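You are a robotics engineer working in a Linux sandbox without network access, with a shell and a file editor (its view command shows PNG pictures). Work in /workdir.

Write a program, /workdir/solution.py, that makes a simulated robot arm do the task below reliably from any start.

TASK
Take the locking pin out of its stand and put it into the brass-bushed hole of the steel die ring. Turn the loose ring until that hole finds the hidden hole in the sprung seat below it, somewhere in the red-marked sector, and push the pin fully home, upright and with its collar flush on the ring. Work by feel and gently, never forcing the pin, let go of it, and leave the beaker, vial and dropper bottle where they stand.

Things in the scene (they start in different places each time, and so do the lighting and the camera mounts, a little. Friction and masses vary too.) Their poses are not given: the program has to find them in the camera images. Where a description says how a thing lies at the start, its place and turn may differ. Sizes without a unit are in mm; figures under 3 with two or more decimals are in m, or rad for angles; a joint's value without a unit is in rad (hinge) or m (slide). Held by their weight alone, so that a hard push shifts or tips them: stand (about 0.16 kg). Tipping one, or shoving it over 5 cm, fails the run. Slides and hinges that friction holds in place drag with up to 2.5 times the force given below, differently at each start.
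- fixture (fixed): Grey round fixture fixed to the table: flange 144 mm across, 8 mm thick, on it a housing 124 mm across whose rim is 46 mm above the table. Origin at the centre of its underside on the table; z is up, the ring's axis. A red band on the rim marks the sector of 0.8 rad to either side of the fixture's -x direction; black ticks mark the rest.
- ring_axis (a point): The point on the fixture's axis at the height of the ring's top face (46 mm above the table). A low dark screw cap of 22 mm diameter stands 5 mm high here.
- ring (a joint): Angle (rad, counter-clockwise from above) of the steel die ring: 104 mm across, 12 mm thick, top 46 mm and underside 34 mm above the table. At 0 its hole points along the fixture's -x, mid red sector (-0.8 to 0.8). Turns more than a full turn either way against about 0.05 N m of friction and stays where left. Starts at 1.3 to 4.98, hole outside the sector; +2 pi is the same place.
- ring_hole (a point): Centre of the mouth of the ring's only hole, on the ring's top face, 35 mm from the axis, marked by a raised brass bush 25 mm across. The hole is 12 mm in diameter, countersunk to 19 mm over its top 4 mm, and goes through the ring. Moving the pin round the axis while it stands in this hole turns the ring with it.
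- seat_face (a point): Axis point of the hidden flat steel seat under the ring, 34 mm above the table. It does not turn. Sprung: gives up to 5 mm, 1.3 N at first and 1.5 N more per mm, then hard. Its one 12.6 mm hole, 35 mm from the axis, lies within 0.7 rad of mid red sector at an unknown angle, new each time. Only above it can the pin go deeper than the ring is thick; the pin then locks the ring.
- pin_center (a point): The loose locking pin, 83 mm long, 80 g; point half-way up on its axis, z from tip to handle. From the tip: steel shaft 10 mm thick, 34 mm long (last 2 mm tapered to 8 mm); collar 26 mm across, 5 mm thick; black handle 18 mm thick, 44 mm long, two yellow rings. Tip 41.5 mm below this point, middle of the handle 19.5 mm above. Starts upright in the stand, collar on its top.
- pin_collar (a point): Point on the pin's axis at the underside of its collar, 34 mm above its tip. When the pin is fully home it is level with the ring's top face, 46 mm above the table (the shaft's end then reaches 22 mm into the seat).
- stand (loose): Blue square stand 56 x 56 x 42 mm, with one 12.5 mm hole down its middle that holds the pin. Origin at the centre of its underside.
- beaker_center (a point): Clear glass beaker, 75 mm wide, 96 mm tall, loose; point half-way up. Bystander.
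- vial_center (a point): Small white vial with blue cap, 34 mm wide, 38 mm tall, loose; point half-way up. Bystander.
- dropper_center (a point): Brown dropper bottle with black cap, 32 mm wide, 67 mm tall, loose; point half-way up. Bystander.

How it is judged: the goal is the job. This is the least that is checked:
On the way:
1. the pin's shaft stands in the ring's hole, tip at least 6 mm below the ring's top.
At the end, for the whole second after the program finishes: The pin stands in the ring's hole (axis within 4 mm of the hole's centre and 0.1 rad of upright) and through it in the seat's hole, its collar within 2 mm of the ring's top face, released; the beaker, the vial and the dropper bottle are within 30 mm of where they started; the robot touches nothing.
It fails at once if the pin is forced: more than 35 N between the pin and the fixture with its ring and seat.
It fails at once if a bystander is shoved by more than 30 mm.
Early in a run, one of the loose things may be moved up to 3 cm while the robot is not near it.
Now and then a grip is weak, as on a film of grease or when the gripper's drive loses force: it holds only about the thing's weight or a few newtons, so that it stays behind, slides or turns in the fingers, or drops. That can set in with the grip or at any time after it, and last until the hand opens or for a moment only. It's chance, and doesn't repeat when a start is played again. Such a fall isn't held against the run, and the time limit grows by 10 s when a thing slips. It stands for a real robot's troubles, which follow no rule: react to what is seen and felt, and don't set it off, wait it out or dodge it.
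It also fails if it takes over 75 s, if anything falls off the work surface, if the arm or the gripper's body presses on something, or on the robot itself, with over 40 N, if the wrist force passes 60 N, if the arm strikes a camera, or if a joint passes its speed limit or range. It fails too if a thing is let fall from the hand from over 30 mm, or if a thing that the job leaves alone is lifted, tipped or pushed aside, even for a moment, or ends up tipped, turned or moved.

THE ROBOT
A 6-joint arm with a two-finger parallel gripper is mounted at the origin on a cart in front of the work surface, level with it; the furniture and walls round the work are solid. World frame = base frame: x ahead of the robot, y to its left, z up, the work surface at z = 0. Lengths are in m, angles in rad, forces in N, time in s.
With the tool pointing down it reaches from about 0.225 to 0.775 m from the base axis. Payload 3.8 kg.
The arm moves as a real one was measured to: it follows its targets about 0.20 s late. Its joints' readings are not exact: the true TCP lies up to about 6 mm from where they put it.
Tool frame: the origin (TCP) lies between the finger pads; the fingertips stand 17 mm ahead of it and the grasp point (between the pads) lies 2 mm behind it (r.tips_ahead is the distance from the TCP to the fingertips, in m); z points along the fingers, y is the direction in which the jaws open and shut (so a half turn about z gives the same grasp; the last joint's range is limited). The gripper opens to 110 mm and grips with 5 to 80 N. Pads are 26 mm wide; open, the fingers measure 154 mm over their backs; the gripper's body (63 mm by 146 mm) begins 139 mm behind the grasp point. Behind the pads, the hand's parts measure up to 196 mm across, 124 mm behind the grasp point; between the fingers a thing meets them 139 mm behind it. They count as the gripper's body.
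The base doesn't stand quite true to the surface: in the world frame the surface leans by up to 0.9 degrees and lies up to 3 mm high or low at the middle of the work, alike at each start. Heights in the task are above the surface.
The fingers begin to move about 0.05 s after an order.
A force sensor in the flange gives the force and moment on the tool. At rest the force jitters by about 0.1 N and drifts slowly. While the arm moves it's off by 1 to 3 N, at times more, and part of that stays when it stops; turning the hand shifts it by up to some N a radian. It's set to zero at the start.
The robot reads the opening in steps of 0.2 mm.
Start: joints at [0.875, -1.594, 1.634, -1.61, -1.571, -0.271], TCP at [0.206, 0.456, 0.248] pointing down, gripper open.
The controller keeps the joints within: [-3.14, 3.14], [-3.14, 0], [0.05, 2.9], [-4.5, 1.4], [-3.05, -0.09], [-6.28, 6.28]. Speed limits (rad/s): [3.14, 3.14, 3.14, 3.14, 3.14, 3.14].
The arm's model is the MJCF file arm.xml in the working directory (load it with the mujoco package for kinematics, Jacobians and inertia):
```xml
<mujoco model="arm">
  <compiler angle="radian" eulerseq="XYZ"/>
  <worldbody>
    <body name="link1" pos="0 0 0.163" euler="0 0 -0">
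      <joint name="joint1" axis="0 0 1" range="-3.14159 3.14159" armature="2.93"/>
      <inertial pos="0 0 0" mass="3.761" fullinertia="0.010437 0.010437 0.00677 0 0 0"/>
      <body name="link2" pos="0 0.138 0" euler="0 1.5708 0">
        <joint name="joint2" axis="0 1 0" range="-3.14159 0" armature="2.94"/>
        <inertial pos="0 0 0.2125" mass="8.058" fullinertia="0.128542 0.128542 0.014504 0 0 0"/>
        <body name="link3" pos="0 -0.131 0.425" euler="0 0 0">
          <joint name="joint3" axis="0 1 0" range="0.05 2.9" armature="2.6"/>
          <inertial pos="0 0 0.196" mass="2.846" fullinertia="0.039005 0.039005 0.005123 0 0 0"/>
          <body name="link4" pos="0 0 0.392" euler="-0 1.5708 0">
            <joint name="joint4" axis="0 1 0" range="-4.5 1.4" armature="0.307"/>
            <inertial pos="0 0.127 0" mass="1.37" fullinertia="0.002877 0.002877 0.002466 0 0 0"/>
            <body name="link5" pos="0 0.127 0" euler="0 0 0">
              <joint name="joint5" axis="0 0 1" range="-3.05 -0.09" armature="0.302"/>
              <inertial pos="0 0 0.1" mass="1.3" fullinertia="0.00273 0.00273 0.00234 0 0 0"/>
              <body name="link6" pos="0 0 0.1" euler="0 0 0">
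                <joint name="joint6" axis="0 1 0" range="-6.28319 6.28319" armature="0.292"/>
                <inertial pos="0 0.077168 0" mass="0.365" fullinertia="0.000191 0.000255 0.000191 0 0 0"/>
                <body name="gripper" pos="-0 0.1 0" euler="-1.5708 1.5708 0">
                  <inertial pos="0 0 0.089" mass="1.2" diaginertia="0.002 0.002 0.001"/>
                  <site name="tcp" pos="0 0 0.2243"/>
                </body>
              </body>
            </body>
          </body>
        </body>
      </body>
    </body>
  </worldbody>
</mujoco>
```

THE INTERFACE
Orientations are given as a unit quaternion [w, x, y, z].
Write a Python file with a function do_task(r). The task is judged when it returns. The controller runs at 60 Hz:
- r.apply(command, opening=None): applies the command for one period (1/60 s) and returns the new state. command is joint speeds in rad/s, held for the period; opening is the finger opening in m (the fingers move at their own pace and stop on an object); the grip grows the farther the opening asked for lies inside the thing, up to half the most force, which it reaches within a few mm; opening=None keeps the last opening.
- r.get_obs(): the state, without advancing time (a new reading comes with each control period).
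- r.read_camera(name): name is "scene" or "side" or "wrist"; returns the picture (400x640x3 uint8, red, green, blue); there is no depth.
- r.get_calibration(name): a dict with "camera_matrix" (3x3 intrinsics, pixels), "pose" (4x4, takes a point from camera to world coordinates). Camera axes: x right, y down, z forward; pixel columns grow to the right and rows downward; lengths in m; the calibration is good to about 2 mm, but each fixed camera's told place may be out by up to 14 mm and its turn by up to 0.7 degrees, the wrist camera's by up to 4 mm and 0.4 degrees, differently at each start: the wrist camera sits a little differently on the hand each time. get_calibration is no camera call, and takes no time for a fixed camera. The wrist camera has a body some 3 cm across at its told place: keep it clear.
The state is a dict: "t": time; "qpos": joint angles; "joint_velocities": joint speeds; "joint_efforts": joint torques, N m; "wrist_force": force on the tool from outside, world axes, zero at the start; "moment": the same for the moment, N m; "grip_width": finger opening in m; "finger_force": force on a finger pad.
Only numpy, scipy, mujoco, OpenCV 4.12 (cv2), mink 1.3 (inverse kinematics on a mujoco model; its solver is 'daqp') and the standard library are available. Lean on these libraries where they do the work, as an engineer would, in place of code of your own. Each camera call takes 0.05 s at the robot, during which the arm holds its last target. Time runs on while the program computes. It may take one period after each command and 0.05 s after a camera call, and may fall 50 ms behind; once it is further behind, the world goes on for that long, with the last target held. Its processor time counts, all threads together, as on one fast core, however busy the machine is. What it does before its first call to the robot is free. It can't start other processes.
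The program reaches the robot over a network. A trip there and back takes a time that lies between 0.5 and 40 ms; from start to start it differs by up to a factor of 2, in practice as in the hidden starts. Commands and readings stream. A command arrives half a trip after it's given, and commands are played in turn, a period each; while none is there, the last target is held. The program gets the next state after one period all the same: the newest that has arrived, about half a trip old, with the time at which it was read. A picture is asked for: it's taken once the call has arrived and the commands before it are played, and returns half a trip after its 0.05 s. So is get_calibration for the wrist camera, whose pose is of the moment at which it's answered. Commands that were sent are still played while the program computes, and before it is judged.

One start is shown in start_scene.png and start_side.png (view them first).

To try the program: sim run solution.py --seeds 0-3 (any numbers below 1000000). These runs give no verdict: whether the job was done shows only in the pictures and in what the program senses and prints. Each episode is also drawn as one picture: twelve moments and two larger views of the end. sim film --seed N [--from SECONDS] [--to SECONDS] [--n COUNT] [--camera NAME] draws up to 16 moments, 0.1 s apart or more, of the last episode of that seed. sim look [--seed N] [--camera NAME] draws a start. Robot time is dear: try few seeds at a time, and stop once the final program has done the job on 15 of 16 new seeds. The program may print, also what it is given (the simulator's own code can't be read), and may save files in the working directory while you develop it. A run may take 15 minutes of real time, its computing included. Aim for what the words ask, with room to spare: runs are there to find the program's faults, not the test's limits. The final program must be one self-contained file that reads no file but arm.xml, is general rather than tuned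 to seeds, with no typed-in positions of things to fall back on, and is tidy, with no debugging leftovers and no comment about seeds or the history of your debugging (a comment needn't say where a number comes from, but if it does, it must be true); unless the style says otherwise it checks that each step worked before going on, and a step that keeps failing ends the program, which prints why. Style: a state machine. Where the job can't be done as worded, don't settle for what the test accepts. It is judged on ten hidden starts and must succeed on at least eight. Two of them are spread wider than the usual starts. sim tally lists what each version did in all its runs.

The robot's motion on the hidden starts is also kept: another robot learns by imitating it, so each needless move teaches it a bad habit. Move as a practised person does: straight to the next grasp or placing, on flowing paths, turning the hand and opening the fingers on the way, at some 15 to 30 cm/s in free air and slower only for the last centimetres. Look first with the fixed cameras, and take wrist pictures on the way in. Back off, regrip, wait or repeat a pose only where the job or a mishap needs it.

View /workdir/start_scene.png

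View /workdir/start_side.png

```bash
cd /workdir; ls -la; sim --help; nproc; python -V
```

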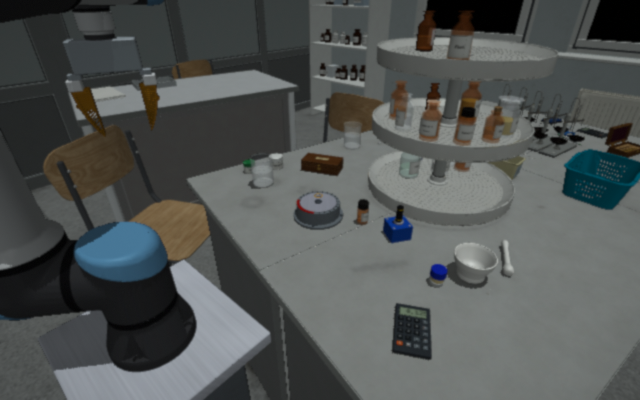

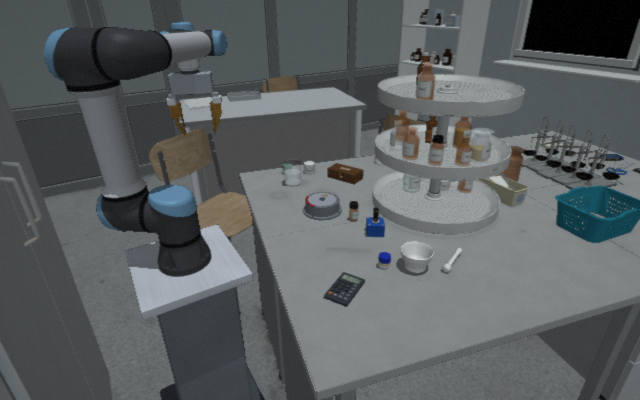

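```text
total 636
drwxr-xr-x  3 agent agent   4096 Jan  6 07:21 .
drwxr-xr-x 23 root  root    4096 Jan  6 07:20 ..
-rw-r--r--  1 agent agent   1907 Jan  1  1970 arm.xml
drwxr-xr-x  2 agent agent   4096 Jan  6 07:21 pics
-rw-r--r--  1 agent agent 274126 Jan  1  1970 start_scene.png
-rw-r--r--  1 agent agent 359769 Jan  1  1970 start_side.png
usage: sim [-h] {run,look,film,tally} ...

positional arguments:
  {run,look,film,tally}

options:
  -h, --help            show this help message and exit
4
Python 3.13.15
```

```bash
cd /workdir; for c in run look film tally; do sim $c --help; done; ls pics; sim look --seed 1; sim look --seed 1 --camera wrist; sim tally
```

```text
usage: sim run [-h] [--seeds SEEDS] [--film] program

positional arguments:
  program

options:
  -h, --help     show this help message and exit
  --seeds SEEDS
  --film
usage: sim look [-h] [--seed SEED] [--camera CAMERA]

options:
  -h, --help       show this help message and exit
  --seed SEED
  --camera CAMERA
usage: sim film [-h] [--seed SEED] [--from START] [--to STOP] [--n N]
                [--camera CAMERA]

options:
  -h, --help       show this help message and exit
  --seed SEED
  --from START
  --to STOP
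  --n N
  --camera CAMERA
usage: sim tally [-h] [program]

positional arguments:
  program

options:
  -h, --help  show this help message and exit
picture: /workdir/pics/look_1.png
picture: /workdir/pics/look_2.png
no runs yet
```

View /workdir/pics/look_1.png

View /workdir/pics/look_2.png

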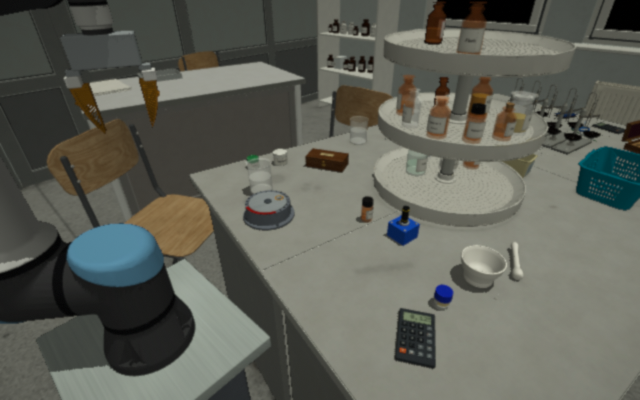

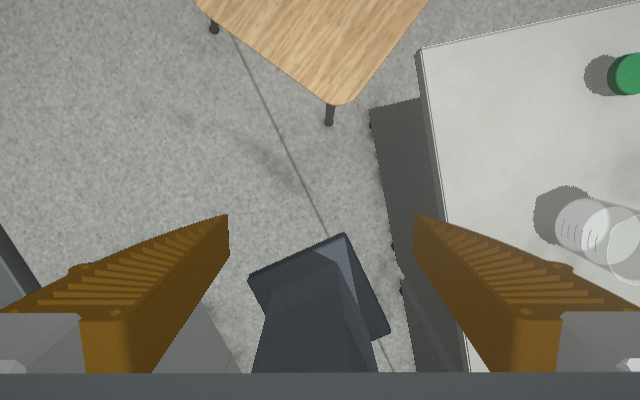

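```bash
cd /workdir; mkdir -p dev; cat > dev/probe0.py <<'E'
import numpy as np, pickle, time, os
def do_task(r):
    np.set_printoptions(precision=4,suppress=True)
    d={}
    print(r.get_obs(), r.tips_ahead, [a for a in dir(r) if not a.startswith('_')])
    for c in ['scene','side','wrist']:
        d[c]=(r.read_camera(c), r.get_calibration(c))
        print(c,d[c][1], r.get_obs()['t'])
    d['obs']=r.get_obs()
    pickle.dump(d,open('dev/p0_%d.pkl'%time.time_ns(),'wb'))
E
sim run dev/probe0.py --seeds 0; ls dev; for s in 2 3 4 5 6 7 8 9 10 11 12 13; do sim look --seed $s --camera scene; done
```

```text
seed 0: ran (1.47 s)
  peaks (forces smoothed over 0.04 s; joint_speed as a share of its limit): {'wrist_N': 0.03, 'joint_speed': 0.0}
  printed:
    {'t': 0.0, 'qpos': array([ 0.8747, -1.5943,  1.6338, -1.6103, -1.5708, -0.2713]), 'joint_velocities': array([ 0.002 , -0.0011, -0.0036, -0.0018, -0.0029,  0.    ]), 'joint_efforts': array([ -0.2036, -23.36  , -24.5955,  -2.8617,  -0.0264,   0.0075]), 'wrist_force': array([0., 0., 0.]), 'moment': array([-0.    , -0.0004,  0.0003]), 'finger_force': 0.0, 'grip_width': 0.1104} 0.017 ['Unreachable', 'apply', 'get_calibration', 'get_obs', 'read_camera', 'tips_ahead']
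    scene {'camera_matrix': array([[349.2133,   0.    , 325.3348],
           [  0.    , 349.2133, 195.3572],
           [  0.    ,   0.    ,   1.    ]]), 'pose': array([[ 0.6726, -0.414 ,  0.6134, -0.096 ],
           [-0.7387, -0.3256,  0.5902, -0.5486],
           [-0.0446, -0.85  , -0.5249,  0.5607],
           [ 0.    ,  0.    ,  0.    ,  1.    ]])} 0.0583
    side {'camera_matrix': array([[388.3495,   0.    , 316.6975],
           [  0.    , 388.3495, 193.4639],
           [  0.    ,   0.    ,   1.    ]]), 'pose': array([[ 0.8482, -0.2636,  0.4595, -0.1394],
           [-0.5284, -0.3595,  0.7691, -1.0355],
           [-0.0375, -0.8952, -0.4442,  0.6646],
           [ 0.    ,  0.    ,  0.    ,  1.    ]])} 0.1083
    wrist {'camera_matrix': array([[384.476 ,   0.    , 321.5002],
           [  0.    , 384.476 , 196.7491],
           [  0.    ,   0.    ,   1.    ]]), 'pose': array([[ 0.9116, -0.4025, -0.0841,  0.2306],
           [-0.4112, -0.8928, -0.1842,  0.5169],
           [-0.0009,  0.2025, -0.9793,  0.4533],
           [ 0.    ,  0.    ,  0.    ,  1.    ]])} 0.175
1 run
p0_1799220115250889795.pkl
probe0.py
picture: /workdir/pics/look_3.png
picture: /workdir/pics/look_4.png
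picture: /workdir/pics/look_5.png
picture: /workdir/pics/look_6.png
picture: /workdir/pics/look_7.png
picture: /workdir/pics/look_8.png
picture: /workdir/pics/look_9.png
picture: /workdir/pics/look_10.png
picture: /workdir/pics/look_11.png
picture: /workdir/pics/look_12.png
picture: /workdir/pics/look_13.png
picture: /workdir/pics/look_14.png
```

```bash
cd /workdir; cat > dev/m.py <<'E'
import cv2,numpy as np
ims=[cv2.resize(cv2.imread(f'pics/look_{i}.png')[110:330,170:530],None,fx=1.6,fy=1.6,interpolation=cv2.INTER_CUBIC) for i in range(3,15)]
cv2.imwrite('dev/m.png',np.vstack([np.hstack(ims[i:i+3]) for i in range(0,12,3)]))
E
python dev/m.py; python - <<'E'
import mujoco,numpy as np
np.set_printoptions(precision=4,suppress=True)
m=mujoco.MjModel.from_xml_path('/workdir/arm.xml');d=mujoco.MjData(m)
d.qpos[:]=[ 0.8747, -1.5943,  1.6338, -1.6103, -1.5708, -0.2713];mujoco.mj_forward(m,d)
T=np.eye(4);T[:3,:3]=d.site_xmat[0].reshape(3,3);T[:3,3]=d.site_xpos[0];print(T)
C=np.array([[ 0.9116, -0.4025, -0.0841,  0.2306],[-0.4112, -0.8928, -0.1842,  0.5169],[-0.0009,  0.2025, -0.9793,  0.4533],[0,0,0,1]])
print(np.linalg.inv(T)@C)
E
```

View /workdir/dev/m.png

```text
[[-0.4121 -0.9111 -0.      0.2061]
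 [-0.9111  0.4121 -0.      0.4556]
 [ 0.      0.     -1.      0.2481]
 [ 0.      0.      0.      1.    ]]
[[-0.0011  0.9793  0.2025 -0.066 ]
 [-1.     -0.0012  0.0007  0.0029]
 [ 0.0009 -0.2025  0.9793 -0.2052]
 [ 0.      0.      0.      1.    ]]
```

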